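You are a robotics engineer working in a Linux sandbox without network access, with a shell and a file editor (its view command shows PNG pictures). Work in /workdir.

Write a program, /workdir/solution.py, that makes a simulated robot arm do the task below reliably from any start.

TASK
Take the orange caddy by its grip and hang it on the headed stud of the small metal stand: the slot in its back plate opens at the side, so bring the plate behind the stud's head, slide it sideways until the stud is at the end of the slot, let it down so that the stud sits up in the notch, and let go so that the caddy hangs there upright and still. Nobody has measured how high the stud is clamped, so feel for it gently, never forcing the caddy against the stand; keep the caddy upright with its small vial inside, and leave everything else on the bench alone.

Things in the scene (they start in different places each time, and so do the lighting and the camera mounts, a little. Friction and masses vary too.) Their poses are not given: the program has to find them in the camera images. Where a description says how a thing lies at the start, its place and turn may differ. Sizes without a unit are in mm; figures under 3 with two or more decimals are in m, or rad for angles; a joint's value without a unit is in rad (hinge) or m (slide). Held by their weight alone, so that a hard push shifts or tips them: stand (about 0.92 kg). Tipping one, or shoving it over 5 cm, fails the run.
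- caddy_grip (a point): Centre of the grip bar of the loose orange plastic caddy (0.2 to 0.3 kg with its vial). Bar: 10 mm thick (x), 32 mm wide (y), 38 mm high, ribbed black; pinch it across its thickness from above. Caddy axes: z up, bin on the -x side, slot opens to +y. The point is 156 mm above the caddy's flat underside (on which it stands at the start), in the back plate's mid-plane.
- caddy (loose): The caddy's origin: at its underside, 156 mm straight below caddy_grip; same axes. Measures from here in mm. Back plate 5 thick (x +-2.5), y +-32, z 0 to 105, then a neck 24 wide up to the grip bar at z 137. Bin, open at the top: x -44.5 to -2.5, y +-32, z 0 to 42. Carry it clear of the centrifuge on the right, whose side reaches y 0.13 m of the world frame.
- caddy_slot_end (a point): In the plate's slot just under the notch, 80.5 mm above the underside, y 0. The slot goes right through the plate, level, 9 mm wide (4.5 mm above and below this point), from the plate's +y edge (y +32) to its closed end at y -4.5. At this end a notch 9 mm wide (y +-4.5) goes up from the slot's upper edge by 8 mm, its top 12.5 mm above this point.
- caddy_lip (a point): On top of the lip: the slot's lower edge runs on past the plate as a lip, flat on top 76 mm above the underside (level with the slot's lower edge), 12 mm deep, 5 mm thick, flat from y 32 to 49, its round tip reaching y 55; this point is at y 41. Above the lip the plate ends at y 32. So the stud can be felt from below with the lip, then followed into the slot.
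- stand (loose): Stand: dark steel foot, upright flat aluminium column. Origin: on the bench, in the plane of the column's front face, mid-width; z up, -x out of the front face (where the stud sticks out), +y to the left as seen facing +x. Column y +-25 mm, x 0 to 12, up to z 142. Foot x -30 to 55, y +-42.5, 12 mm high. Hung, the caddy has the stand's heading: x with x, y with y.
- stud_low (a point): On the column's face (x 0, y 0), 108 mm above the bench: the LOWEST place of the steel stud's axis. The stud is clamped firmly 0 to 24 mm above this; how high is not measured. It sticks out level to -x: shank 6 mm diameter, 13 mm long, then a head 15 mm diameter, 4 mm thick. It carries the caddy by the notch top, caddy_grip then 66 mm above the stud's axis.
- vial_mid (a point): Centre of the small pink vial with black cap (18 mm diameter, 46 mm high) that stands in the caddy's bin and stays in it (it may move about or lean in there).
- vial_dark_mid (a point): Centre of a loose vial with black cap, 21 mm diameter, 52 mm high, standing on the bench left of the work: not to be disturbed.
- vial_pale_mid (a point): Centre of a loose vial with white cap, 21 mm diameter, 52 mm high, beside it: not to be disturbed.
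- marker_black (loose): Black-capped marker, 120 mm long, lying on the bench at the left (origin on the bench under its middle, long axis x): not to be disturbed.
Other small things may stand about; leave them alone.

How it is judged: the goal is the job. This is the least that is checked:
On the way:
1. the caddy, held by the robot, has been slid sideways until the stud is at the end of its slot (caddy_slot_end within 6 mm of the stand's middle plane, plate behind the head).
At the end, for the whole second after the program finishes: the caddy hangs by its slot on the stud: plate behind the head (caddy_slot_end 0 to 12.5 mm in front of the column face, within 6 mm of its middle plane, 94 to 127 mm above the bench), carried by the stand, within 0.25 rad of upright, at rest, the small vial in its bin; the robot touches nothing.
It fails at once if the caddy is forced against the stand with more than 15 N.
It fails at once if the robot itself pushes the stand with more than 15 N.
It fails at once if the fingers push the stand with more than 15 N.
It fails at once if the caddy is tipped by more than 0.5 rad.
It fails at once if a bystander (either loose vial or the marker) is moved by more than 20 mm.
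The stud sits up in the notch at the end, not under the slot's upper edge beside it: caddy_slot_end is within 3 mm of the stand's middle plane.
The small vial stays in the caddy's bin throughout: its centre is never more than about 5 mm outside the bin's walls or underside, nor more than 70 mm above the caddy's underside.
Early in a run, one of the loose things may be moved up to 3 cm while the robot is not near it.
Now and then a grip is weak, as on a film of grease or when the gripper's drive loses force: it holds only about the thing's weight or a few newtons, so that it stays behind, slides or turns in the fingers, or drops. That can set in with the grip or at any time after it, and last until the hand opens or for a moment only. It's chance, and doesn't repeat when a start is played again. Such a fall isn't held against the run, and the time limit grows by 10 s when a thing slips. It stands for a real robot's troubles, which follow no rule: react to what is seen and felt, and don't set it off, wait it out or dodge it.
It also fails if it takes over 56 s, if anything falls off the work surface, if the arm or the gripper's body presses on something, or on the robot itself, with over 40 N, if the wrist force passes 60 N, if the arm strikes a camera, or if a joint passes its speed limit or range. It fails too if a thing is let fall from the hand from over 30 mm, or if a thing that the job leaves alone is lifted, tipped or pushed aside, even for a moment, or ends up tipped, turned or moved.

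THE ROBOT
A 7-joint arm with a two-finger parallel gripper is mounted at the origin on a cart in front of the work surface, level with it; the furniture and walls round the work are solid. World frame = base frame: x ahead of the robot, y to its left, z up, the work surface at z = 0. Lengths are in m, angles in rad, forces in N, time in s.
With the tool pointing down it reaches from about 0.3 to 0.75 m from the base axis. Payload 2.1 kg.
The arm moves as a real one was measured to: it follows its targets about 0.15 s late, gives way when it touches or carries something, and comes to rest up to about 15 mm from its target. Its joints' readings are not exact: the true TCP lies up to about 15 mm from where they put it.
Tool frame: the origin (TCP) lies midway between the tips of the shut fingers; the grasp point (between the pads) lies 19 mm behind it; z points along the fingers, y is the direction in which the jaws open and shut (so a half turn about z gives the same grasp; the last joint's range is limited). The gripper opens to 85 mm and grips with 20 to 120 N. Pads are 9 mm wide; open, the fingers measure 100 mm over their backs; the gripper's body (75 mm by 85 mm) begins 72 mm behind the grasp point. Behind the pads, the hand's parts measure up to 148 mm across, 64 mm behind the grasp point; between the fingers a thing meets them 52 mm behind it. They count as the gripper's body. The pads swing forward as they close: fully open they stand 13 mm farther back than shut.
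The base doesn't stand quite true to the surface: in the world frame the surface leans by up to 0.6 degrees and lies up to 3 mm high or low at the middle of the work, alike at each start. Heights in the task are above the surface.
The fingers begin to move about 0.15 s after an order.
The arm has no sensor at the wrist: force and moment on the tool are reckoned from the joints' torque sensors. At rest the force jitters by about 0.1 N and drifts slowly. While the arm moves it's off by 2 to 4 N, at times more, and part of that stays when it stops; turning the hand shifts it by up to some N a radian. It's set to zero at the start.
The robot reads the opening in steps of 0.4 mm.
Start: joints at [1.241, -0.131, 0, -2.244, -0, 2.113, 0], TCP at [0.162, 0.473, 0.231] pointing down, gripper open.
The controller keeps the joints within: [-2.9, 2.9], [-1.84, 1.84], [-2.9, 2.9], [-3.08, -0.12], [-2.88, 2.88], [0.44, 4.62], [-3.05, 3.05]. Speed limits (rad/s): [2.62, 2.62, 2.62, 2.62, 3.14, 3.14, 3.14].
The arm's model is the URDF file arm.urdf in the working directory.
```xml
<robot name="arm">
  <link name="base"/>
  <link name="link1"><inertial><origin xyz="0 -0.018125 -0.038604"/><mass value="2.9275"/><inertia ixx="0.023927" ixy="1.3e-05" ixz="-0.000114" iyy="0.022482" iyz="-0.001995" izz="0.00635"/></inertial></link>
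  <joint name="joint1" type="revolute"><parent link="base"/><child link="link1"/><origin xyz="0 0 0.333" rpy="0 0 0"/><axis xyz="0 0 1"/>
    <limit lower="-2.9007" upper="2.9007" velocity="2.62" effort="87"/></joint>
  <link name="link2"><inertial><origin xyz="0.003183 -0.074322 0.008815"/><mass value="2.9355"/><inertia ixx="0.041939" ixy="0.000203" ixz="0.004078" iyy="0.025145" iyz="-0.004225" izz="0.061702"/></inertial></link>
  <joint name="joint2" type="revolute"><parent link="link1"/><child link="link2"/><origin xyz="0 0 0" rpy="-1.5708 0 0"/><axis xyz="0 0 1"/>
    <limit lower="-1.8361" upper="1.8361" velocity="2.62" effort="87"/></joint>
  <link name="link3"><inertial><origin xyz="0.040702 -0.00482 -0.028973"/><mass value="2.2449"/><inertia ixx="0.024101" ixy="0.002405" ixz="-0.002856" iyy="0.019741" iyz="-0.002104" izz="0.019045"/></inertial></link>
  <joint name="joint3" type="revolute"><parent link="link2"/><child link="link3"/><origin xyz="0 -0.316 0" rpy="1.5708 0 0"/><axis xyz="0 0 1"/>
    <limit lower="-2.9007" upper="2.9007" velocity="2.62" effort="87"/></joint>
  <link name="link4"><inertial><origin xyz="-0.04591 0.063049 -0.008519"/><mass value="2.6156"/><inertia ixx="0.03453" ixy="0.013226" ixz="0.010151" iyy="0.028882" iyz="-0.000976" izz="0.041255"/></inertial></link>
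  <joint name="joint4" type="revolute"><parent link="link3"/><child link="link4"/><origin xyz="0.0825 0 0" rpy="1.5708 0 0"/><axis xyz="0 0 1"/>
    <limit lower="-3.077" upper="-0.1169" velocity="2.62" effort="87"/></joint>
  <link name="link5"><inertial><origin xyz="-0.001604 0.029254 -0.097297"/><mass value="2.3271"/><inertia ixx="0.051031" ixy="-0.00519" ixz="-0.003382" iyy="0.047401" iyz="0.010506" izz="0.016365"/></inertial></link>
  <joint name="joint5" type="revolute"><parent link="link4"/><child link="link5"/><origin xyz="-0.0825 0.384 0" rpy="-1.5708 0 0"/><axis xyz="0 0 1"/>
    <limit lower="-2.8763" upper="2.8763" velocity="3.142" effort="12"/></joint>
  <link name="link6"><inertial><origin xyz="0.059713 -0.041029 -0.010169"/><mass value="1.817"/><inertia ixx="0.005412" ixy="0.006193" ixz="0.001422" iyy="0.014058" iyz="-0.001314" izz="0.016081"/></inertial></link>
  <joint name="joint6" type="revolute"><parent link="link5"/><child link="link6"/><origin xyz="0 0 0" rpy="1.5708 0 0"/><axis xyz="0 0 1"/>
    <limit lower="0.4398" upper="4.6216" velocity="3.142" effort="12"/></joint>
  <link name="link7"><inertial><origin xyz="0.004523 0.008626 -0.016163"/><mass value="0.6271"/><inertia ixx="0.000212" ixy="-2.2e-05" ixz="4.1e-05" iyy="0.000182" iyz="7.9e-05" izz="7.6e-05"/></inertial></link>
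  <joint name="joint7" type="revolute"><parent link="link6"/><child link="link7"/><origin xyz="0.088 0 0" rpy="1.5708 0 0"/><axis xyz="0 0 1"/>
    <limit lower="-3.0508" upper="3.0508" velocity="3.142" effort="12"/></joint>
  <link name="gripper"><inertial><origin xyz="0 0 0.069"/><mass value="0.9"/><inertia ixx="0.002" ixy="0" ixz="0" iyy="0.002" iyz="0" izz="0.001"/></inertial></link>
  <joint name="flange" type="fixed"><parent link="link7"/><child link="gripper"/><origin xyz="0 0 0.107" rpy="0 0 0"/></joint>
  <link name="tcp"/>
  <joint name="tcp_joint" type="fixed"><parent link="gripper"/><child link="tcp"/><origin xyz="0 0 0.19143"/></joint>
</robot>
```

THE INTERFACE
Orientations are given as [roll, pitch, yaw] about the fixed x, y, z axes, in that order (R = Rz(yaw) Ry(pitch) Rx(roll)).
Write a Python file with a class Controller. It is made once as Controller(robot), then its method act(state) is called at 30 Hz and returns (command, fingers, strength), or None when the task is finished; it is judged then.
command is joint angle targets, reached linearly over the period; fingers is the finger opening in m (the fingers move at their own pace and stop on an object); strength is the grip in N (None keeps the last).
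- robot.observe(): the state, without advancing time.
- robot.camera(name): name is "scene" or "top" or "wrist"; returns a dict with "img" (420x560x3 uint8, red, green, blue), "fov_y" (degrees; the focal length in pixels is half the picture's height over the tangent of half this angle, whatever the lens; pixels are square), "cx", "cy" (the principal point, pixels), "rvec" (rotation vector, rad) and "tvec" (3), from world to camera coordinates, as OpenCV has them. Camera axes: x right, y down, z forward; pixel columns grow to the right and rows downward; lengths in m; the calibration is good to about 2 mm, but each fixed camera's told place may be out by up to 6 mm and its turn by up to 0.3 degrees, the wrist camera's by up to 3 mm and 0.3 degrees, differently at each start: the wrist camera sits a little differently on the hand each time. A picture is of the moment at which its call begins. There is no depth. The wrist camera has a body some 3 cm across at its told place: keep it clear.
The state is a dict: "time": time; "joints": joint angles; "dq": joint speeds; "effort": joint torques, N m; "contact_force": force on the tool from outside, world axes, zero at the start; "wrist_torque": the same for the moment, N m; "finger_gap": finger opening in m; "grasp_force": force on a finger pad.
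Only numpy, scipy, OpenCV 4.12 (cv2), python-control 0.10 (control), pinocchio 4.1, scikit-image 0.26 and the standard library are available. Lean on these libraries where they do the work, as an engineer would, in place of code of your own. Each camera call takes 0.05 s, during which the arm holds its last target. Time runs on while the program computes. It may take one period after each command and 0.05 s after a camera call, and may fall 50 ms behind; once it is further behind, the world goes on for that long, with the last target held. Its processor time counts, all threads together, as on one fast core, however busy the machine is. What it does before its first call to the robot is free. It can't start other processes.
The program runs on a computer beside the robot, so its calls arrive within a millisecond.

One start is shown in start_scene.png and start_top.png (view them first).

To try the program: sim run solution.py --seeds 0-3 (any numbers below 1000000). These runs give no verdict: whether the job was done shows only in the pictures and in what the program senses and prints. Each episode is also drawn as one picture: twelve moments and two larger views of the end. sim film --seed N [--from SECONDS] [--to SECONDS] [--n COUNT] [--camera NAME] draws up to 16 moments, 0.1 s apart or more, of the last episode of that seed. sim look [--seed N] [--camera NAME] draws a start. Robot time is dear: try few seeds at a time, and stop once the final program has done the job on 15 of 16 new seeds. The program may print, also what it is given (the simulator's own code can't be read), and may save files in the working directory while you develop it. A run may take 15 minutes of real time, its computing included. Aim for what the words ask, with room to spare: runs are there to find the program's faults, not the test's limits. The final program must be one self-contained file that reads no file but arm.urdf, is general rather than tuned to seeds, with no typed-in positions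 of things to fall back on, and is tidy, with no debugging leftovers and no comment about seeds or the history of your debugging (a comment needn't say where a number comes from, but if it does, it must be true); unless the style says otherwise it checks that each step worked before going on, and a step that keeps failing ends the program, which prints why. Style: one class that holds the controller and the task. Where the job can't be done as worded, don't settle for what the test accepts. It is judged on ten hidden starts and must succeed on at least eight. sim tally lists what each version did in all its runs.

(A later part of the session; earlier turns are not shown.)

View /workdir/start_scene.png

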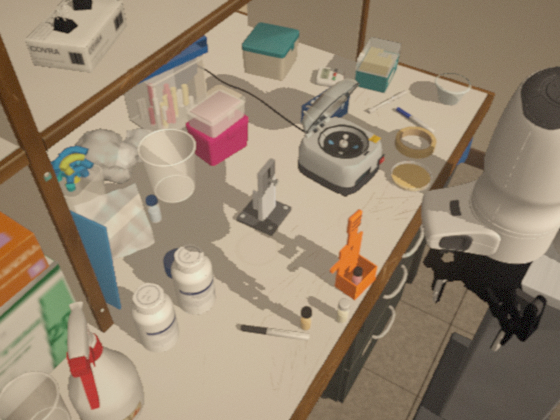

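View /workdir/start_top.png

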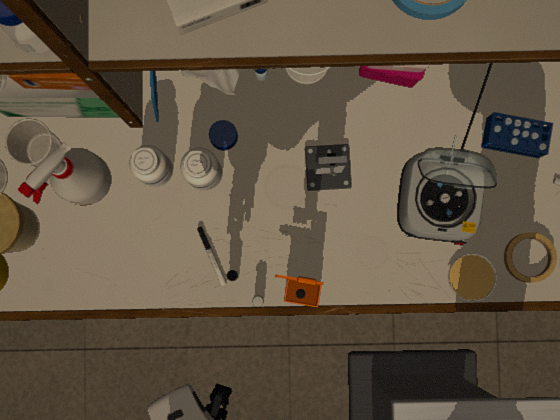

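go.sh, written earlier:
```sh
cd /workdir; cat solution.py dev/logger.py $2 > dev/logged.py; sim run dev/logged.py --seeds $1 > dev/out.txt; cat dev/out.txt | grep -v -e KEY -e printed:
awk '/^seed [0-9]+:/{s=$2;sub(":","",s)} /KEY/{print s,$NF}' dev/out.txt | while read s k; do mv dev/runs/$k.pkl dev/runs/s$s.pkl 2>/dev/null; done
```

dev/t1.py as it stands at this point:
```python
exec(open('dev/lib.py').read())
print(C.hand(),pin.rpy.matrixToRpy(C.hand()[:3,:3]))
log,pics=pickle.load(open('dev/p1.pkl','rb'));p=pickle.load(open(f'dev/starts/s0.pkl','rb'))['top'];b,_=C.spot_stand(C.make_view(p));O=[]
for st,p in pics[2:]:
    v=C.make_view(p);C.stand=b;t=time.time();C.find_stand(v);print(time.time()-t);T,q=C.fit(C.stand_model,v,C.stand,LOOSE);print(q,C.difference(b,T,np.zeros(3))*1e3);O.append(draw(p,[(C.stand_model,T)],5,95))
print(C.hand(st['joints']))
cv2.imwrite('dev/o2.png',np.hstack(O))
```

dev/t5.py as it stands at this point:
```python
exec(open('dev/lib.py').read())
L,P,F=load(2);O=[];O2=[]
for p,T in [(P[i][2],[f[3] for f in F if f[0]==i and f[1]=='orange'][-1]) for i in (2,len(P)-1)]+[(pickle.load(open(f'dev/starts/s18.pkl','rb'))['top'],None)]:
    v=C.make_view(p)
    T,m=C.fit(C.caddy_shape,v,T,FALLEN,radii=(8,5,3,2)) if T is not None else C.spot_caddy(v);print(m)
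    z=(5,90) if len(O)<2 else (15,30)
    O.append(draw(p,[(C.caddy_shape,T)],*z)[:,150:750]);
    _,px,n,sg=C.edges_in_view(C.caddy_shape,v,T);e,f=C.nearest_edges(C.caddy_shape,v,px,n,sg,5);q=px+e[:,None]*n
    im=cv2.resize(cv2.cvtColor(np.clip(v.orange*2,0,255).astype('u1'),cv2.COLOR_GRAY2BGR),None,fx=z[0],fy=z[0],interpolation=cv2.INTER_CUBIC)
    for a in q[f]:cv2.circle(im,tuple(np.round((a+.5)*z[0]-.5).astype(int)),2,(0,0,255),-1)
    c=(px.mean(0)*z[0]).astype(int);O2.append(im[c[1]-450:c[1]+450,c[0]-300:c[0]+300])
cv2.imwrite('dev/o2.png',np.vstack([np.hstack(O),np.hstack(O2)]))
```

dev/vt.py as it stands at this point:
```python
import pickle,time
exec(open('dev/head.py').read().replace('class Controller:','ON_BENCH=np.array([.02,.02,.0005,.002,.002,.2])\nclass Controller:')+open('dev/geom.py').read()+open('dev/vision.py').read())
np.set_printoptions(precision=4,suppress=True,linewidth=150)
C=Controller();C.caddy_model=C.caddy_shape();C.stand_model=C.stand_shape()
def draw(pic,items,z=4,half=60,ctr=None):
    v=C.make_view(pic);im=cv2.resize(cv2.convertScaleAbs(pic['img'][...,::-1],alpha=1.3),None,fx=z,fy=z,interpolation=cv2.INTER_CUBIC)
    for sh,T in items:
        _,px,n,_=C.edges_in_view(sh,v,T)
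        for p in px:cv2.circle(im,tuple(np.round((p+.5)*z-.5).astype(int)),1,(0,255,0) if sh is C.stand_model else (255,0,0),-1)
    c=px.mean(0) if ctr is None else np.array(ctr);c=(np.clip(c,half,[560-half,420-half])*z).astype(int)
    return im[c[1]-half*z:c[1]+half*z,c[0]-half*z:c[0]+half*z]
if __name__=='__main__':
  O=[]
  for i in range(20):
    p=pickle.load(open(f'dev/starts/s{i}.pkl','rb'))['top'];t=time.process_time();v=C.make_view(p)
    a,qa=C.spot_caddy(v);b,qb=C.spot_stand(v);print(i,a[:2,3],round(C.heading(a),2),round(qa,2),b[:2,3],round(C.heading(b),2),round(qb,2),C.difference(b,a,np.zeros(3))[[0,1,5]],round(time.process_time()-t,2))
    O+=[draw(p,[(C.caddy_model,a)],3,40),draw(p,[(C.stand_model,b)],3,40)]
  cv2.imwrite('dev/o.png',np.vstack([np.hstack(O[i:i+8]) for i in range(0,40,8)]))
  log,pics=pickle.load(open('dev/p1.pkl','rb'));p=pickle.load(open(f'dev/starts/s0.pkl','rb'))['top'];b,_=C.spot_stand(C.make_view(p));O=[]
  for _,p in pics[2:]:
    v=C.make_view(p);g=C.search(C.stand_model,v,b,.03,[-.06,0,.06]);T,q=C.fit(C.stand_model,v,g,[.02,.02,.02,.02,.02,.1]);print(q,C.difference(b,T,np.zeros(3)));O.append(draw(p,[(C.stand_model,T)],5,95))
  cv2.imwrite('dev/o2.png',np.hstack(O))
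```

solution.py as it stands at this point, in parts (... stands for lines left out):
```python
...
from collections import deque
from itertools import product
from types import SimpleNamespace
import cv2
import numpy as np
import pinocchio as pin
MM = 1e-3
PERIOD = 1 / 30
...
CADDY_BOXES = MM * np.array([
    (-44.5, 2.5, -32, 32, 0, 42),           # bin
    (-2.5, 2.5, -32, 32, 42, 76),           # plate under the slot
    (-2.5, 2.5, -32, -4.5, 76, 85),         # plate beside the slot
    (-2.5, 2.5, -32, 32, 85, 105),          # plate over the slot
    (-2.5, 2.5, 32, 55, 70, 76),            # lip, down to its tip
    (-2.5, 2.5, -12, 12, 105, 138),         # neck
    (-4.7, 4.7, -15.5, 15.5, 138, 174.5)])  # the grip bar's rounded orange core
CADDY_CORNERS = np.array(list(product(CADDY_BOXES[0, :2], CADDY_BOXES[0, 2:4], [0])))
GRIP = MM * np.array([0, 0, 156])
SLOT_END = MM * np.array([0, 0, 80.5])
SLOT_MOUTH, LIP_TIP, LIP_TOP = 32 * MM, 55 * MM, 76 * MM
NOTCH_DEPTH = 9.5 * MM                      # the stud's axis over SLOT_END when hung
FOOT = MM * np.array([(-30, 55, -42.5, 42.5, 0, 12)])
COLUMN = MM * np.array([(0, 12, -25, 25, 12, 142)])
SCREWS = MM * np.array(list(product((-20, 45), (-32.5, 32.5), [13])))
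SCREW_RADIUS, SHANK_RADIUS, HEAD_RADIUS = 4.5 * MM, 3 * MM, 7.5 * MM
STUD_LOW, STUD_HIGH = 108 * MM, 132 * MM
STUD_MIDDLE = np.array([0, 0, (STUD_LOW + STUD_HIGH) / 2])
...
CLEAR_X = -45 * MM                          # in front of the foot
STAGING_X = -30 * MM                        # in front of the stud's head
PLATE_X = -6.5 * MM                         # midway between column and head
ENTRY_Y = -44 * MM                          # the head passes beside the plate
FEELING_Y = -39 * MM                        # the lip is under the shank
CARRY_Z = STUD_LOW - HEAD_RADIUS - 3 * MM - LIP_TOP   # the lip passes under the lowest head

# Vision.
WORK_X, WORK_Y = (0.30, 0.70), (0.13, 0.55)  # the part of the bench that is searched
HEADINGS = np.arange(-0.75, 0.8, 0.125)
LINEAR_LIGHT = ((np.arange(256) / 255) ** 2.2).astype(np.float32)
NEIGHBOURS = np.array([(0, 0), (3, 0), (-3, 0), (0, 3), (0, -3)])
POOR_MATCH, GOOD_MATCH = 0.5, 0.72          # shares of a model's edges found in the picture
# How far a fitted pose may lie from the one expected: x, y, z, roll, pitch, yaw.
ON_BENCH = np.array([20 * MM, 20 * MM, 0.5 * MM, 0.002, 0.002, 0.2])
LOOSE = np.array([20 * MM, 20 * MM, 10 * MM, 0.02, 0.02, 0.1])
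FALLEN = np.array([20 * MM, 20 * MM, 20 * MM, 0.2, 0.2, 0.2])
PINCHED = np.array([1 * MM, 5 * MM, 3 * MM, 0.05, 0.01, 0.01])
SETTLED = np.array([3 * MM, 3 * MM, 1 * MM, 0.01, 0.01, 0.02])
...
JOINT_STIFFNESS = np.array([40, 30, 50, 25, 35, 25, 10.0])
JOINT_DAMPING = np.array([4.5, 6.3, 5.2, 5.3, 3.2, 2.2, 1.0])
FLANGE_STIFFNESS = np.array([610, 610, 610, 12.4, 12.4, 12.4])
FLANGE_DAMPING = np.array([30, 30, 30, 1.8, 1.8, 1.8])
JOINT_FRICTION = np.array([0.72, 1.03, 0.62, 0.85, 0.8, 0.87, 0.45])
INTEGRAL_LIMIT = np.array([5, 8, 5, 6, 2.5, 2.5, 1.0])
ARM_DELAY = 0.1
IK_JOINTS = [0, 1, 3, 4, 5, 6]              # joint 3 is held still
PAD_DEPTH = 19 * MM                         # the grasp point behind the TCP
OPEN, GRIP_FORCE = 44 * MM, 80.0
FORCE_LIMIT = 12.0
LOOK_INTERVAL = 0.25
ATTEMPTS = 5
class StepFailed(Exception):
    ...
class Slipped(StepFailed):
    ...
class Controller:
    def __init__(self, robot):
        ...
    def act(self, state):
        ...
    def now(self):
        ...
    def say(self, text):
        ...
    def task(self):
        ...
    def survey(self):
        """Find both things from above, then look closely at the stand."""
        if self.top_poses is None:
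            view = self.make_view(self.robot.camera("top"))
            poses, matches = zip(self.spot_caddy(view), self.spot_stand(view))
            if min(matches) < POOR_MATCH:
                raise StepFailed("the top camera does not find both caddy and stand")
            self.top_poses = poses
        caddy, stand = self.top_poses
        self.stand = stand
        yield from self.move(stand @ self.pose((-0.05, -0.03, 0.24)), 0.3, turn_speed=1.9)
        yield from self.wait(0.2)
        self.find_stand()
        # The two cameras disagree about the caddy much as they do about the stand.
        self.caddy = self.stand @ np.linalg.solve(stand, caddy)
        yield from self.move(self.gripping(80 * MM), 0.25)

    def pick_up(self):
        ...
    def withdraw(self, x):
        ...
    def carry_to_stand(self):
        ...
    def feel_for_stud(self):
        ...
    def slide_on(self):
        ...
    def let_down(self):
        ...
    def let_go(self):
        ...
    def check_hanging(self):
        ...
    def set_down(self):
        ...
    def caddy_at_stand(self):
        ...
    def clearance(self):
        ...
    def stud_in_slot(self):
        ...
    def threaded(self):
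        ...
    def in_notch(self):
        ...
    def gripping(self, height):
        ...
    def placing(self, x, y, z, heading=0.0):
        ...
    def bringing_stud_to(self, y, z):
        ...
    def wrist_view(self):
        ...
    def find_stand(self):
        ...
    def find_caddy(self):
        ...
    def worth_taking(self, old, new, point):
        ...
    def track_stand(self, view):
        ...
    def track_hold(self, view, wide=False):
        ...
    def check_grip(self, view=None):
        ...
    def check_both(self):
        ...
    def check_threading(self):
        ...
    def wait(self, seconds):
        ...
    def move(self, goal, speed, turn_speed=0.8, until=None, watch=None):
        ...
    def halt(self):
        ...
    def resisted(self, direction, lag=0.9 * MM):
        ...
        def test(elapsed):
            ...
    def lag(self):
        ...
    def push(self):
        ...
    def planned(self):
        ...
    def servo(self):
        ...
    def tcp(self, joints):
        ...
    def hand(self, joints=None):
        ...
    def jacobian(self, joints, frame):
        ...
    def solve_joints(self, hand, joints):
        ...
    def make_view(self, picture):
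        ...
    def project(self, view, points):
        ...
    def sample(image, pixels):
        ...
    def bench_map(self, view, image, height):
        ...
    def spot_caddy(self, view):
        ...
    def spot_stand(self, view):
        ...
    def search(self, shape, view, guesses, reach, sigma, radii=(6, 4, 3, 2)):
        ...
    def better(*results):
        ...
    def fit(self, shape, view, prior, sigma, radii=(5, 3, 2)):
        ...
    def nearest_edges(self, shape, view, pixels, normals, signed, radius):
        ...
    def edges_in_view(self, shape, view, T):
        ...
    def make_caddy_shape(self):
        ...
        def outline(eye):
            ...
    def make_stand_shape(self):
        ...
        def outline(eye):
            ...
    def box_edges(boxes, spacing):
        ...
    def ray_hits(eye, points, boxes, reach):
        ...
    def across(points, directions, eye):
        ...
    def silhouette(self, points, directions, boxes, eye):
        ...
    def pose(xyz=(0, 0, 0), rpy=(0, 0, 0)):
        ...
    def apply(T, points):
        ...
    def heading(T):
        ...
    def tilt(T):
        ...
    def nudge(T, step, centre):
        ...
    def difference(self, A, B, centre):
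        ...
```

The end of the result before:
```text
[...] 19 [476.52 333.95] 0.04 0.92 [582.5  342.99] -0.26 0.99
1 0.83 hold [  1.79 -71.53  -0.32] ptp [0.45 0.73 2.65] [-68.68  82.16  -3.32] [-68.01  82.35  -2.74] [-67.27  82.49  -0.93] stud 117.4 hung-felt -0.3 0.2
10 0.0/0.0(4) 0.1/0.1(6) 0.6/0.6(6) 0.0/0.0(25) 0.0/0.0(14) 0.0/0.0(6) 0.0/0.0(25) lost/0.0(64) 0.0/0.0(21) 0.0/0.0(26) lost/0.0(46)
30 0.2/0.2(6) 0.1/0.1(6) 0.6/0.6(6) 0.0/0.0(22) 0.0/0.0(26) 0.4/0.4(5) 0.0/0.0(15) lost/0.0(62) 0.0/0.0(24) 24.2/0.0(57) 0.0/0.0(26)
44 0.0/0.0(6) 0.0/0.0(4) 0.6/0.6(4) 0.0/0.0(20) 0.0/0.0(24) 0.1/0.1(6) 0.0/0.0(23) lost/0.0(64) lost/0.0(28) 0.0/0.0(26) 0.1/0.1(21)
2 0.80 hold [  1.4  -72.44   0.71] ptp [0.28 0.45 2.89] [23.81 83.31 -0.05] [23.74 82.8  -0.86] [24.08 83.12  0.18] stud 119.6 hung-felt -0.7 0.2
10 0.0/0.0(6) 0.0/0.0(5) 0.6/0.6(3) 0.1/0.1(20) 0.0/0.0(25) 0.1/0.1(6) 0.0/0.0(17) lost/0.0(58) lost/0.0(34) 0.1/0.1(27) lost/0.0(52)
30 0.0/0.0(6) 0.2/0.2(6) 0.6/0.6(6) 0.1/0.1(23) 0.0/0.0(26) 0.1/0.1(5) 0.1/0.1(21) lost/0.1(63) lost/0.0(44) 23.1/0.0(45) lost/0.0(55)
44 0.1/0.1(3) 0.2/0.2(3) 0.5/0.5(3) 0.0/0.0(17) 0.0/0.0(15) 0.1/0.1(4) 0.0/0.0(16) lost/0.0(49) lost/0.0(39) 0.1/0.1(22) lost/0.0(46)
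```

```bash
cd /workdir; python - <<'E'
s=open('solution.py').read()
s=s.replace("if min(matches) < POOR_MATCH:","if min(matches) < ROUGH_MATCH:")
s=s.replace("POOR_MATCH, GOOD_MATCH = 0.5, 0.72          # shares of a model's edges found in the picture","ROUGH_MATCH, POOR_MATCH, GOOD_MATCH = 0.35, 0.5, 0.72   # shares of a model's edges found")
open('solution.py','w').write(s)
E
cat > dev/sum.py <<'E'
exec(open('dev/lib.py').read())
for s in sys.argv[1:]:
    L,P,F=load(s);last={}
    for i,ch,pr,T,m in F:
        if (i,ch) not in last or m>last[i,ch][1]:last[i,ch]=(T,m)
    mc=[m for (i,ch),(T,m) in last.items() if ch=='orange' and i];ms=[m for (i,ch),(T,m) in last.items() if ch=='grey' and i]
    def sis(l,cad=None):
        X=np.linalg.solve(l['stand'],l['hand']@l['hold'] if cad is None else cad);return (C.apply(np.linalg.inv(X),np.array([PLATE_X,0,l['stud']]))-SLOT_END)*1e3
    g=[l['st']['grasp_force'] for l in L if l['hold'] is not None]
    o='%s match c%.2f s%.2f grip %.0f-%.0f'%(s,min(mc),min(ms),min(g),max(g))
    H=[C.difference(np.eye(4),l['hold'],GRIP)*1e3 for l in L if l['hold'] is not None];o+=' holdptp %s'%np.ptp(H,axis=0).round(1)
    try:
        sl=np.array([sis(l) for l in L if l['step']=='slide_on']);sl=sl[sl[:,1]<35]
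        o+=' slide x %.1f..%.1f z %.1f..%.1f end y %.1f'%(sl[:,0].min(),sl[:,0].max(),sl[:,2].min(),sl[:,2].max(),sl[-1,1])
        o+=' down %s'%sis([l for l in L if l['step']=='let_down'][-1]).round(1)
        T=last[len(P)-1,'orange'][0];o+=' hung %s rpy %s'%(sis(L[-1],T).round(1),pin.rpy.matrixToRpy(np.linalg.solve(L[-1]['stand'],T)[:3,:3]))
    except Exception as e:o+=' '+repr(e)
    print(o)
E
bash dev/go.sh 5,7,9,10,15,18 | grep -v drawn; python dev/sum.py 5 7 9 10 15 18
```

```text
seed 5: ran (25.99 s, 1.79 s of it while the program computed)
  peaks (forces smoothed over 0.04 s; joint_speed as a share of its limit): {'wrist_N': 4.33, 'joint_speed': 0.47}
    9.7 s: the caddy is no longer where it was in the fingers
    14.9 s: the wrist camera does not find the caddy
    16.5 s: the wrist camera does not find the caddy
    20.3 s: the caddy is no longer where it was in the fingers
    20.7 s: the caddy is no longer where it was in the fingers
    21.0 s: the caddy is no longer where it was in the fingers
    24.4 s: the wrist camera does not find the caddy
    24.7 s: giving up after 5 attempts: the wrist camera does not find the caddy
seed 7: ran (25.53 s, 0.38 s of it while the program computed)
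  peaks (forces smoothed over 0.04 s; joint_speed as a share of its limit): {'wrist_N': 4.82, 'joint_speed': 0.47}
    15.1 s: felt the stud 115 mm above the bench
    24.1 s: the caddy hangs on the stud
seed 9: ran (26.13 s, 0.23 s of it while the program computed)
  peaks (forces smoothed over 0.04 s; joint_speed as a share of its limit): {'wrist_N': 5.39, 'joint_speed': 0.41}
    15.8 s: felt the stud 109 mm above the bench
    24.8 s: the caddy hangs on the stud
seed 10: ran (28.61 s, 0.29 s of it while the program computed)
  peaks (forces smoothed over 0.04 s; joint_speed as a share of its limit): {'wrist_N': 5.16, 'joint_speed': 0.51}
    18.1 s: felt the stud 124 mm above the bench
    27.2 s: the caddy hangs on the stud
seed 15: ran (29.23 s, 0.58 s of it while the program computed)
  peaks (forces smoothed over 0.04 s; joint_speed as a share of its limit): {'wrist_N': 5.62, 'joint_speed': 0.49}
    18.9 s: felt the stud 123 mm above the bench
    27.9 s: the caddy hangs on the stud
seed 18: ran (27.91 s, 0.23 s of it while the program computed)
  peaks (forces smoothed over 0.04 s; joint_speed as a share of its limit): {'wrist_N': 5.78, 'joint_speed': 0.47}
    17.5 s: felt the stud 131 mm above the bench
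    26.5 s: the caddy hangs on the stud
6 run
5 match c0.47 s0.89 grip 78-79 holdptp [2.4 1.4 2.  7.8 2.1 1.6] IndexError('too many indices for array: array is 1-dimensional, but 2 were indexed')
7 match c0.82 s0.82 grip 78-79 holdptp [0.1 0.5 0.4 3.  1.3 2.4] slide x -0.6..0.3 z -0.3..0.2 end y -1.3 down [ 0.1 -0.1  9.9] hung [-0.5  0.   9.4] rpy [-0.   -0.04 -0.  ]
9 match c0.83 s0.80 grip 78-79 holdptp [0.3 0.9 1.2 3.8 3.1 2.5] slide x -1.0..0.8 z -0.2..0.3 end y -1.2 down [ 0.  -0.2 10. ] hung [-0.4 -0.1  9.8] rpy [-0.   -0.04 -0.  ]
10 match c0.78 s0.81 grip 78-79 holdptp [0.1 0.5 0.9 1.5 1.1 2.7] slide x -0.7..0.5 z -1.0..0.3 end y -1.2 down [ 0.  -0.1  9.7] hung [-0.5  0.1 10.6] rpy [-0.03 -0.04 -0.  ]
15 match c0.55 s0.79 grip 78-79 holdptp [0.1 1.2 1.7 3.7 2.9 4.1] slide x -0.7..0.4 z -0.2..0.2 end y -1.3 down [-0.1 -0.5  9.6] hung [-0.3 -0.  10.5] rpy [-0.01 -0.04 -0.01]
18 match c0.85 s0.81 grip 78-79 holdptp [0.2 0.5 0.3 2.4 2.2 1.8] slide x -0.8..0.3 z -0.1..0.1 end y -1.3 down [-0.  -0.2 10. ] hung [-0.8 -0.5  9.6] rpy [ 0.   -0.03 -0.  ]
```

```bash
cd /workdir; python dev/show.py 5 2 5 10 14 16 -1 | grep caddy | head -40; cat > dev/t5.py <<'E'
exec(open('dev/lib.py').read())
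O=[];O2=[]
for a in sys.argv[1:]:
    s,i=map(int,a.split(':'));L,P,F=load(s)
    if i==0:i=min(((max(f[4] for f in F if f[0]==j and f[1]=='orange'),j) for j in {f[0] for f in F if f[1]=='orange' and f[0]}))[1]
    p=P[i][2];T=max([f for f in F if f[0]==i and f[1]=='orange'],key=lambda f:f[4])[3]
    v=C.make_view(p)
    T,m=C.fit(C.caddy_shape,v,T,FALLEN,radii=(8,5,3,2));print(i,m)
    z=(4,112)
    O.append(draw(p,[(C.caddy_shape,T)],*z)[:,148:748]);
    _,px,n,sg=C.edges_in_view(C.caddy_shape,v,T);e,f=C.nearest_edges(C.caddy_shape,v,px,n,sg,5);q=px+e[:,None]*n
    im=cv2.resize(cv2.cvtColor(np.clip(v.orange*3+100,0,255).astype('u1'),cv2.COLOR_GRAY2BGR),None,fx=z[0],fy=z[0],interpolation=cv2.INTER_CUBIC)
    for a in q[f]:cv2.circle(im,tuple(np.round((a+.5)*z[0]-.5).astype(int)),2,(0,0,255),-1)
    c=(px.mean(0)*z[0]).astype(int);O2.append(im[c[1]-450:c[1]+450,c[0]-300:c[0]+300])
cv2.imwrite('dev/o2.png',np.vstack([np.hstack(O),np.hstack(O2)]))
E
python dev/t5.py 5:8 5:0 15:0
```

View /workdir/dev/o2.png

```text
0 0.0 caddy in hand 0.64 [-269.07   87.07  -93.24] [   1.79    3.87 3108.57] slot [-269.16   86.88 -168.74]
2 4.0 caddy in hand 0.78 [ -3.38  -0.99 -76.8 ] [-1.04 -4.54 -0.79] slot [  -3.04   -1.06 -152.3 ]
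3 5.0 caddy in hand 0.78 [ -1.97  -0.73 -44.89] [-1.87 -0.66 -3.49] slot [  -1.92   -0.87 -120.39]
4 7.1 caddy in hand 0.81 [ 2.18 -1.17 -1.81] [ 4.89  1.64 -2.04] slot [  2.06  -0.81 -77.31]
5 7.4 caddy in hand 0.81 [ 2.21 -1.27 -1.98] [ 5.43  2.35 -2.42] slot [  2.03  -0.86 -77.48]
6 7.7 caddy in hand 0.77 [ 2.22 -1.3  -2.04] [ 5.6   2.27 -2.35] slot [  2.05  -0.88 -77.54]
7 8.0 caddy in hand 0.75 [ 2.22 -1.24 -1.98] [ 5.4   2.11 -2.18] slot [  2.06  -0.83 -77.48]
8 8.3 caddy in hand 0.81 [ 2.23 -1.31 -2.01] [ 5.72  2.22 -2.43] slot [  2.07  -0.88 -77.51]
9 8.6 caddy in hand 0.87 [ 2.23 -1.32 -2.06] [ 5.79  2.1  -2.05] slot [  2.07  -0.88 -77.56]
10 8.9 caddy in hand 0.62 [ 2.2  -1.48 -2.23] [ 6.69  1.93 -1.77] slot [  2.06  -0.98 -77.73]
11 9.2 caddy in hand 0.52 [ 2.23 -1.56 -2.35] [ 7.04  2.72 -0.86] slot [  2.03  -1.03 -77.85]
13 9.7 caddy in hand 0.46 [ 2.29 -2.32 -3.52] [ 9.36  4.58 -1.72] slot [  1.94  -1.61 -79.01]
14 10.0 caddy in hand 0.52 [ 2.17 -1.66 -2.5 ] [ 6.93  2.21 -2.45] slot [  2.01  -1.14 -78.  ]
15 13.8 caddy in hand 0.36 [ -5.36  24.3  -45.16] [-186.13  -56.65   28.18] slot [  -0.91   10.39 -119.24]
16 14.9 caddy in hand 0.35 [ -9.52  28.69 -25.09] [-170.22  -90.13   28.15] slot [ -2.58  16.01 -99.19]
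17 15.3 caddy in hand 0.35 [ -3.38  35.41 -11.5 ] [-183.93  -54.23   29.43] slot [  0.9   21.67 -85.62]
18 16.4 caddy in hand 0.35 [-11.16  -9.66 -48.38] [ 54.88 -74.53  12.9 ] slot [  -5.56   -5.48 -123.56]
19 16.9 caddy in hand 0.46 [ -1.53  -5.24 -44.82] [37.52  1.09  1.11] slot [  -1.61   -2.4  -120.27]
20 18.0 caddy in hand 0.31 [  3.68  21.65 -30.26] [-132.11   26.06    7.16] slot [   1.75   11.7  -105.08]
21 20.2 caddy in hand 0.21 [  2.83  -9.71 -14.77] [541.93  18.54  19.25] slot [  1.11  29.21 -79.44]
22 20.6 caddy in hand 0.18 [  3.09 -10.28 -16.78] [402.54  24.95 -15.85] slot [  1.5   19.31 -86.22]
23 21.0 caddy in hand 0.25 [ 2.55 -4.91 -8.57] [ 72.6   11.63 -15.74] slot [  1.71   0.57 -83.87]
24 23.2 caddy in hand 0.31 [  7.39  23.18 -39.89] [-153.16   39.17    5.26] slot [   4.48   11.66 -114.45]
25 24.3 caddy in hand 0.29 [  6.2   47.55 -46.69] [-376.14   50.56    0.02] slot [   2.48   19.83 -116.81]
8 0.8052631578947368
22 0.46842105263157896
9 0.5567567567567567
```

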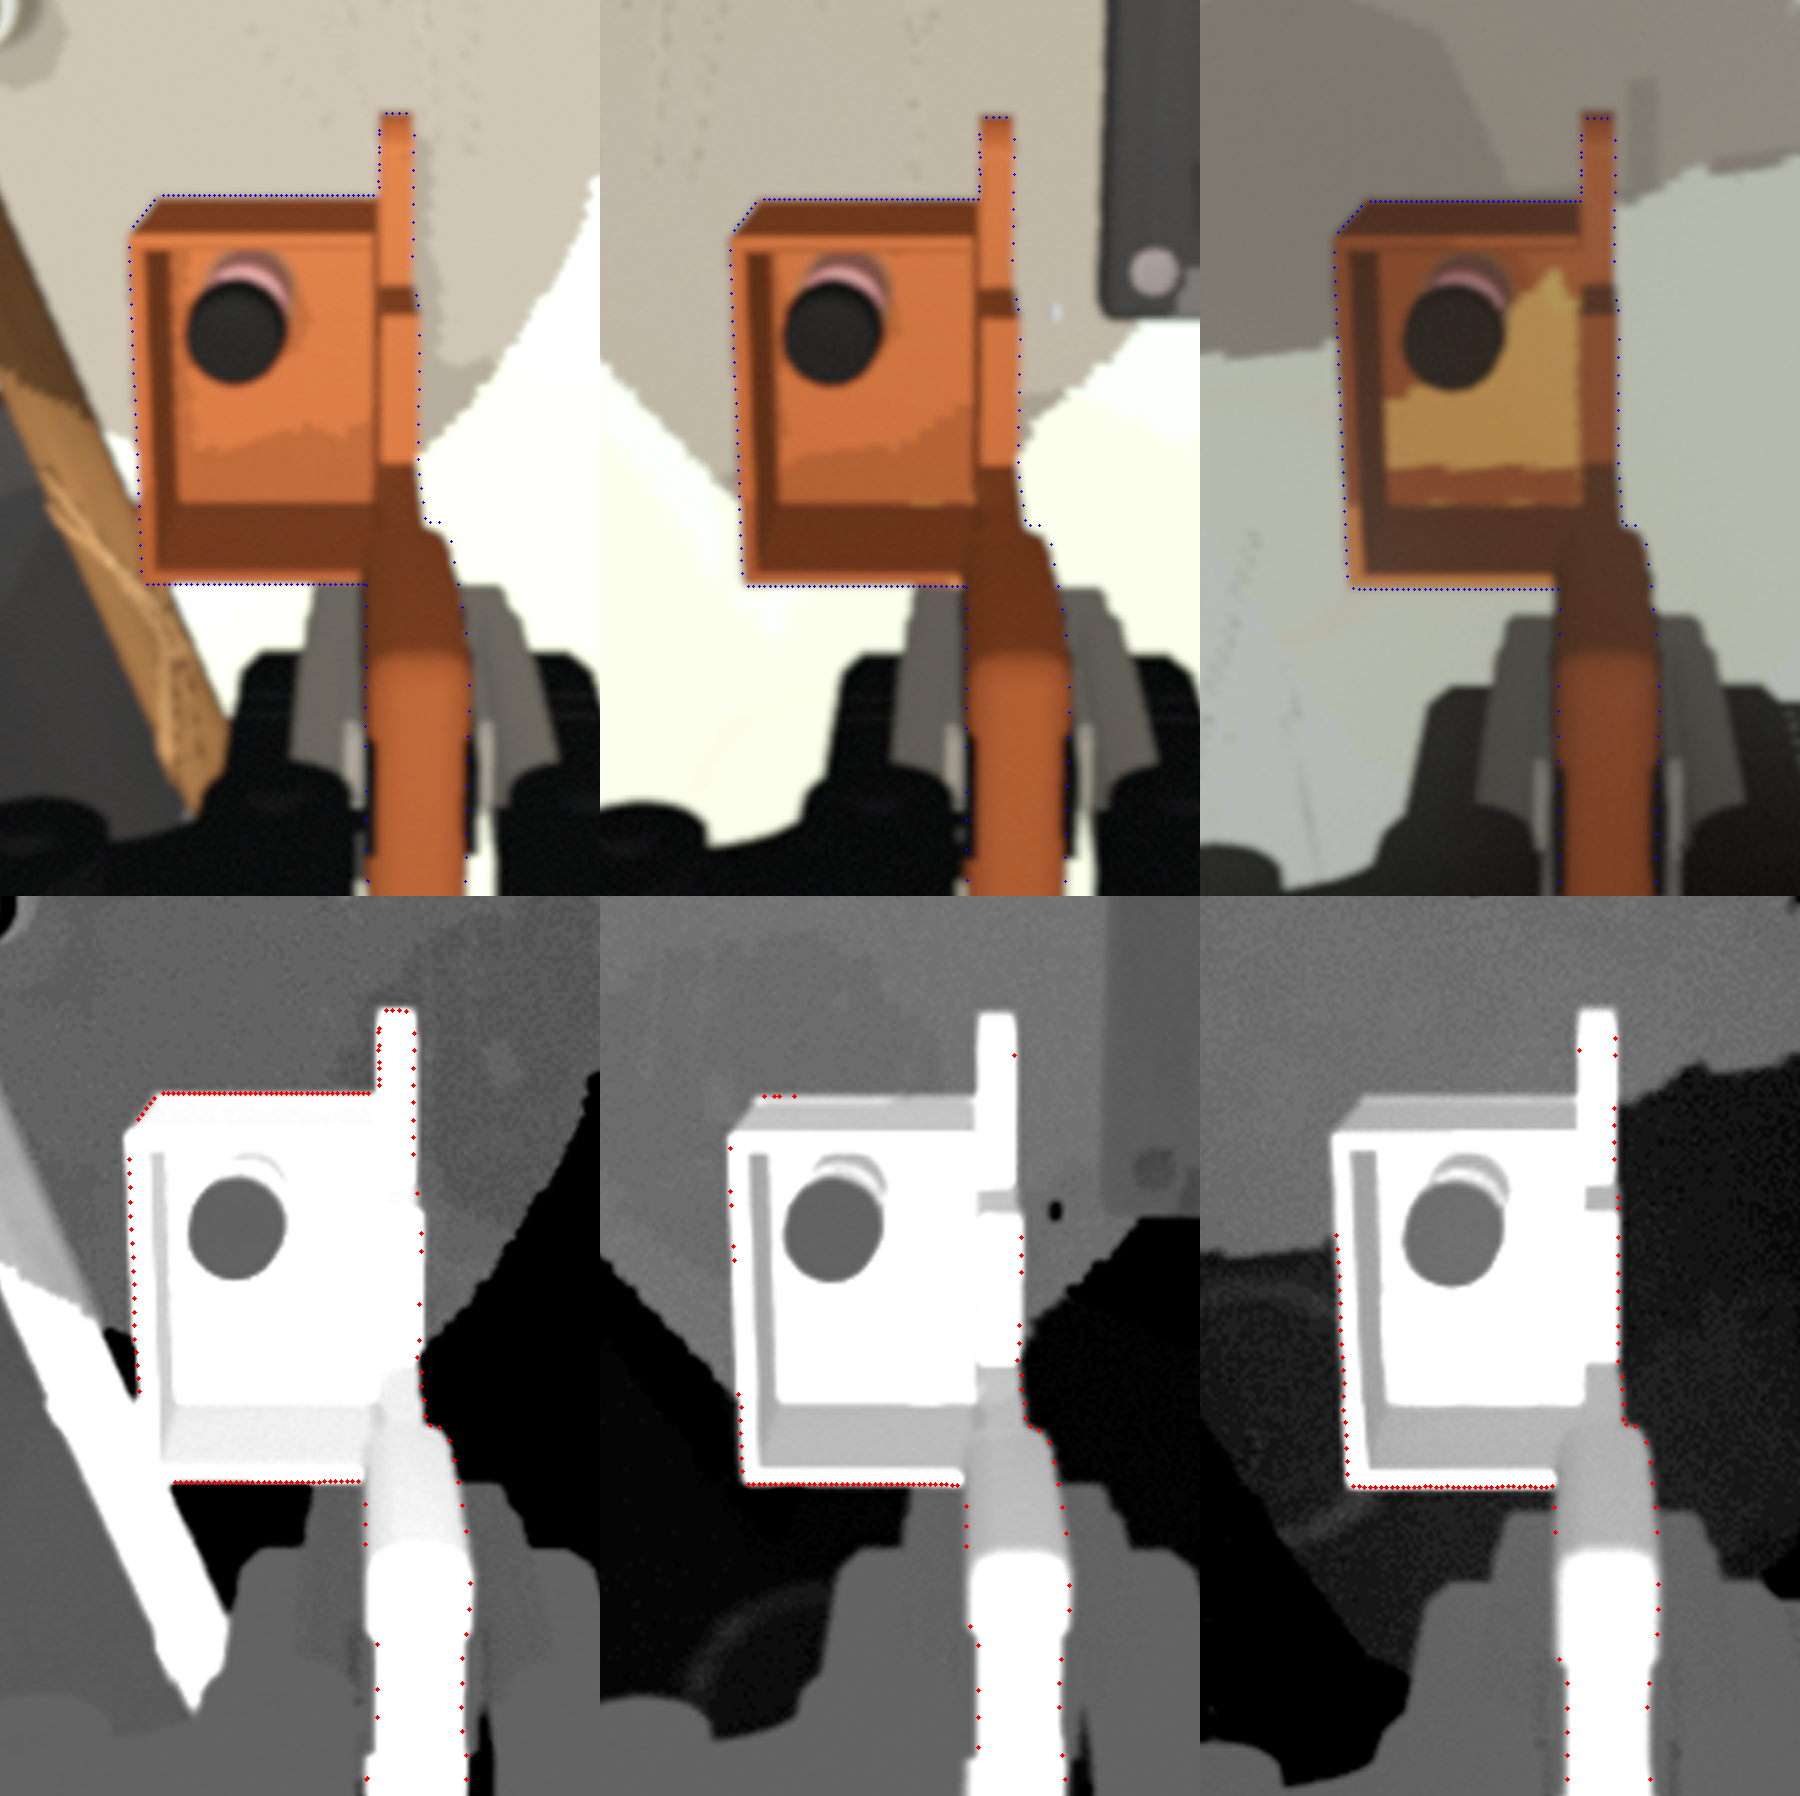

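```bash
cd /workdir; cat > dev/t6.py <<'E'
exec(open('dev/lib.py').read())
def st(p,T):
    l=LINEAR_LIGHT[p['img']];r=(l[...,0]+1e-4)/(l[...,2]+1e-4);v=C.make_view(p);_,px,n,_=C.edges_in_view(C.caddy_shape,v,T)
    k=px[:,1]<262 if p['fov_y']>50 else px[:,1]>0;d=3.5 if p['fov_y']>50 else 2
    return np.median(r),np.percentile(C.sample(r,(px+2*d*n)[k][None]),[50,80]),np.percentile(C.sample(r,(px-d*n)[k][None]),[10,50])
for s in (1,2,5,7,9,10,15,18):
    L,P,F=load(s)
    for i in (3,11):
        f=[f for f in F if f[0] in (i,i+1) and f[1]=='orange'][0];print(s,i,*st(P[f[0]][2],f[3]))
for i in range(20):
    p=pickle.load(open(f'dev/starts/s{i}.pkl','rb'))['top'];print('top',i,*st(p,C.spot_caddy(C.make_view(p))[0]))
E
python dev/t6.py
```

```text
1 3 1.3481001 [1.4  1.48] [6.03 7.59]
1 11 1.3942133 [1.42 1.52] [7.43 9.28]
2 3 1.2907965 [1.3  1.32] [13.56 17.77]
2 11 1.295658 [1.3  1.34] [14.4  19.63]
5 3 1.097232 [1.37 1.39] [11.43 18.08]
5 11 1.0554997 [1.34 1.35] [12.32 18.55]
7 3 1.1831564 [1.3  1.32] [14.3  23.63]
7 11 1.1794301 [1.3  1.32] [14.82 23.54]
9 3 1.2082698 [1.28 1.31] [3.9  5.48]
9 11 1.2567122 [1.29 1.35] [4.36 5.88]
10 3 1.3556894 [1.41 1.44] [14.9  17.09]
10 11 1.3532224 [1.4  1.43] [15.98 17.83]
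15 3 1.0 [1.14 1.32] [5.5  6.81]
15 11 1.0 [1.22 1.33] [6.04 7.39]
18 3 1.3609236 [1.43 1.44] [ 9.92 20.93]
18 11 1.3626599 [1.42 1.44] [11.22 21.25]
top 0 1.5258691 [1.51 1.54] [ 394.25 1662.58]
top 1 1.8732959 [1.87 1.92] [430.82 962.56]
top 2 1.5994922 [1.59 1.63] [ 450.4  1740.21]
top 3 1.4487717 [1.42 1.44] [ 175.57 1528.31]
top 4 1.0326257 [1.02 1.28] [167.42 877.28]
top 5 1.1272937 [1.12 1.7 ] [129.45 664.58]
top 6 1.0531054 [1.02 1.15] [10.27 22.64]
top 7 1.3245565 [1.28 1.32] [148.27 860.16]
top 8 1.2390095 [1.24 1.52] [ 365.36 1250.5 ]
top 9 1.3129027 [1.32 1.52] [ 67.2  514.57]
top 10 1.697407 [1.7  1.79] [36.8  78.93]
top 11 1.5148561 [1.49 1.52] [ 310.71 1226.66]
top 12 1.3466532 [1.32 1.33] [156.64 728.44]
top 13 1.4246215 [1.42 1.44] [22.15 37.65]
top 14 1.6513524 [1.63 1.65] [ 507.21 1476.39]
top 15 1.0400437 [0.98 1.46] [ 4.46 12.2 ]
top 16 1.1612376 [1.19 1.4 ] [109.9  760.97]
top 17 1.8547715 [1.9  2.16] [24.61 62.29]
top 18 1.6922354 [1.65 1.69] [ 564.24 1443.54]
top 19 1.5655117 [1.56 1.6 ] [25.1  61.02]
```

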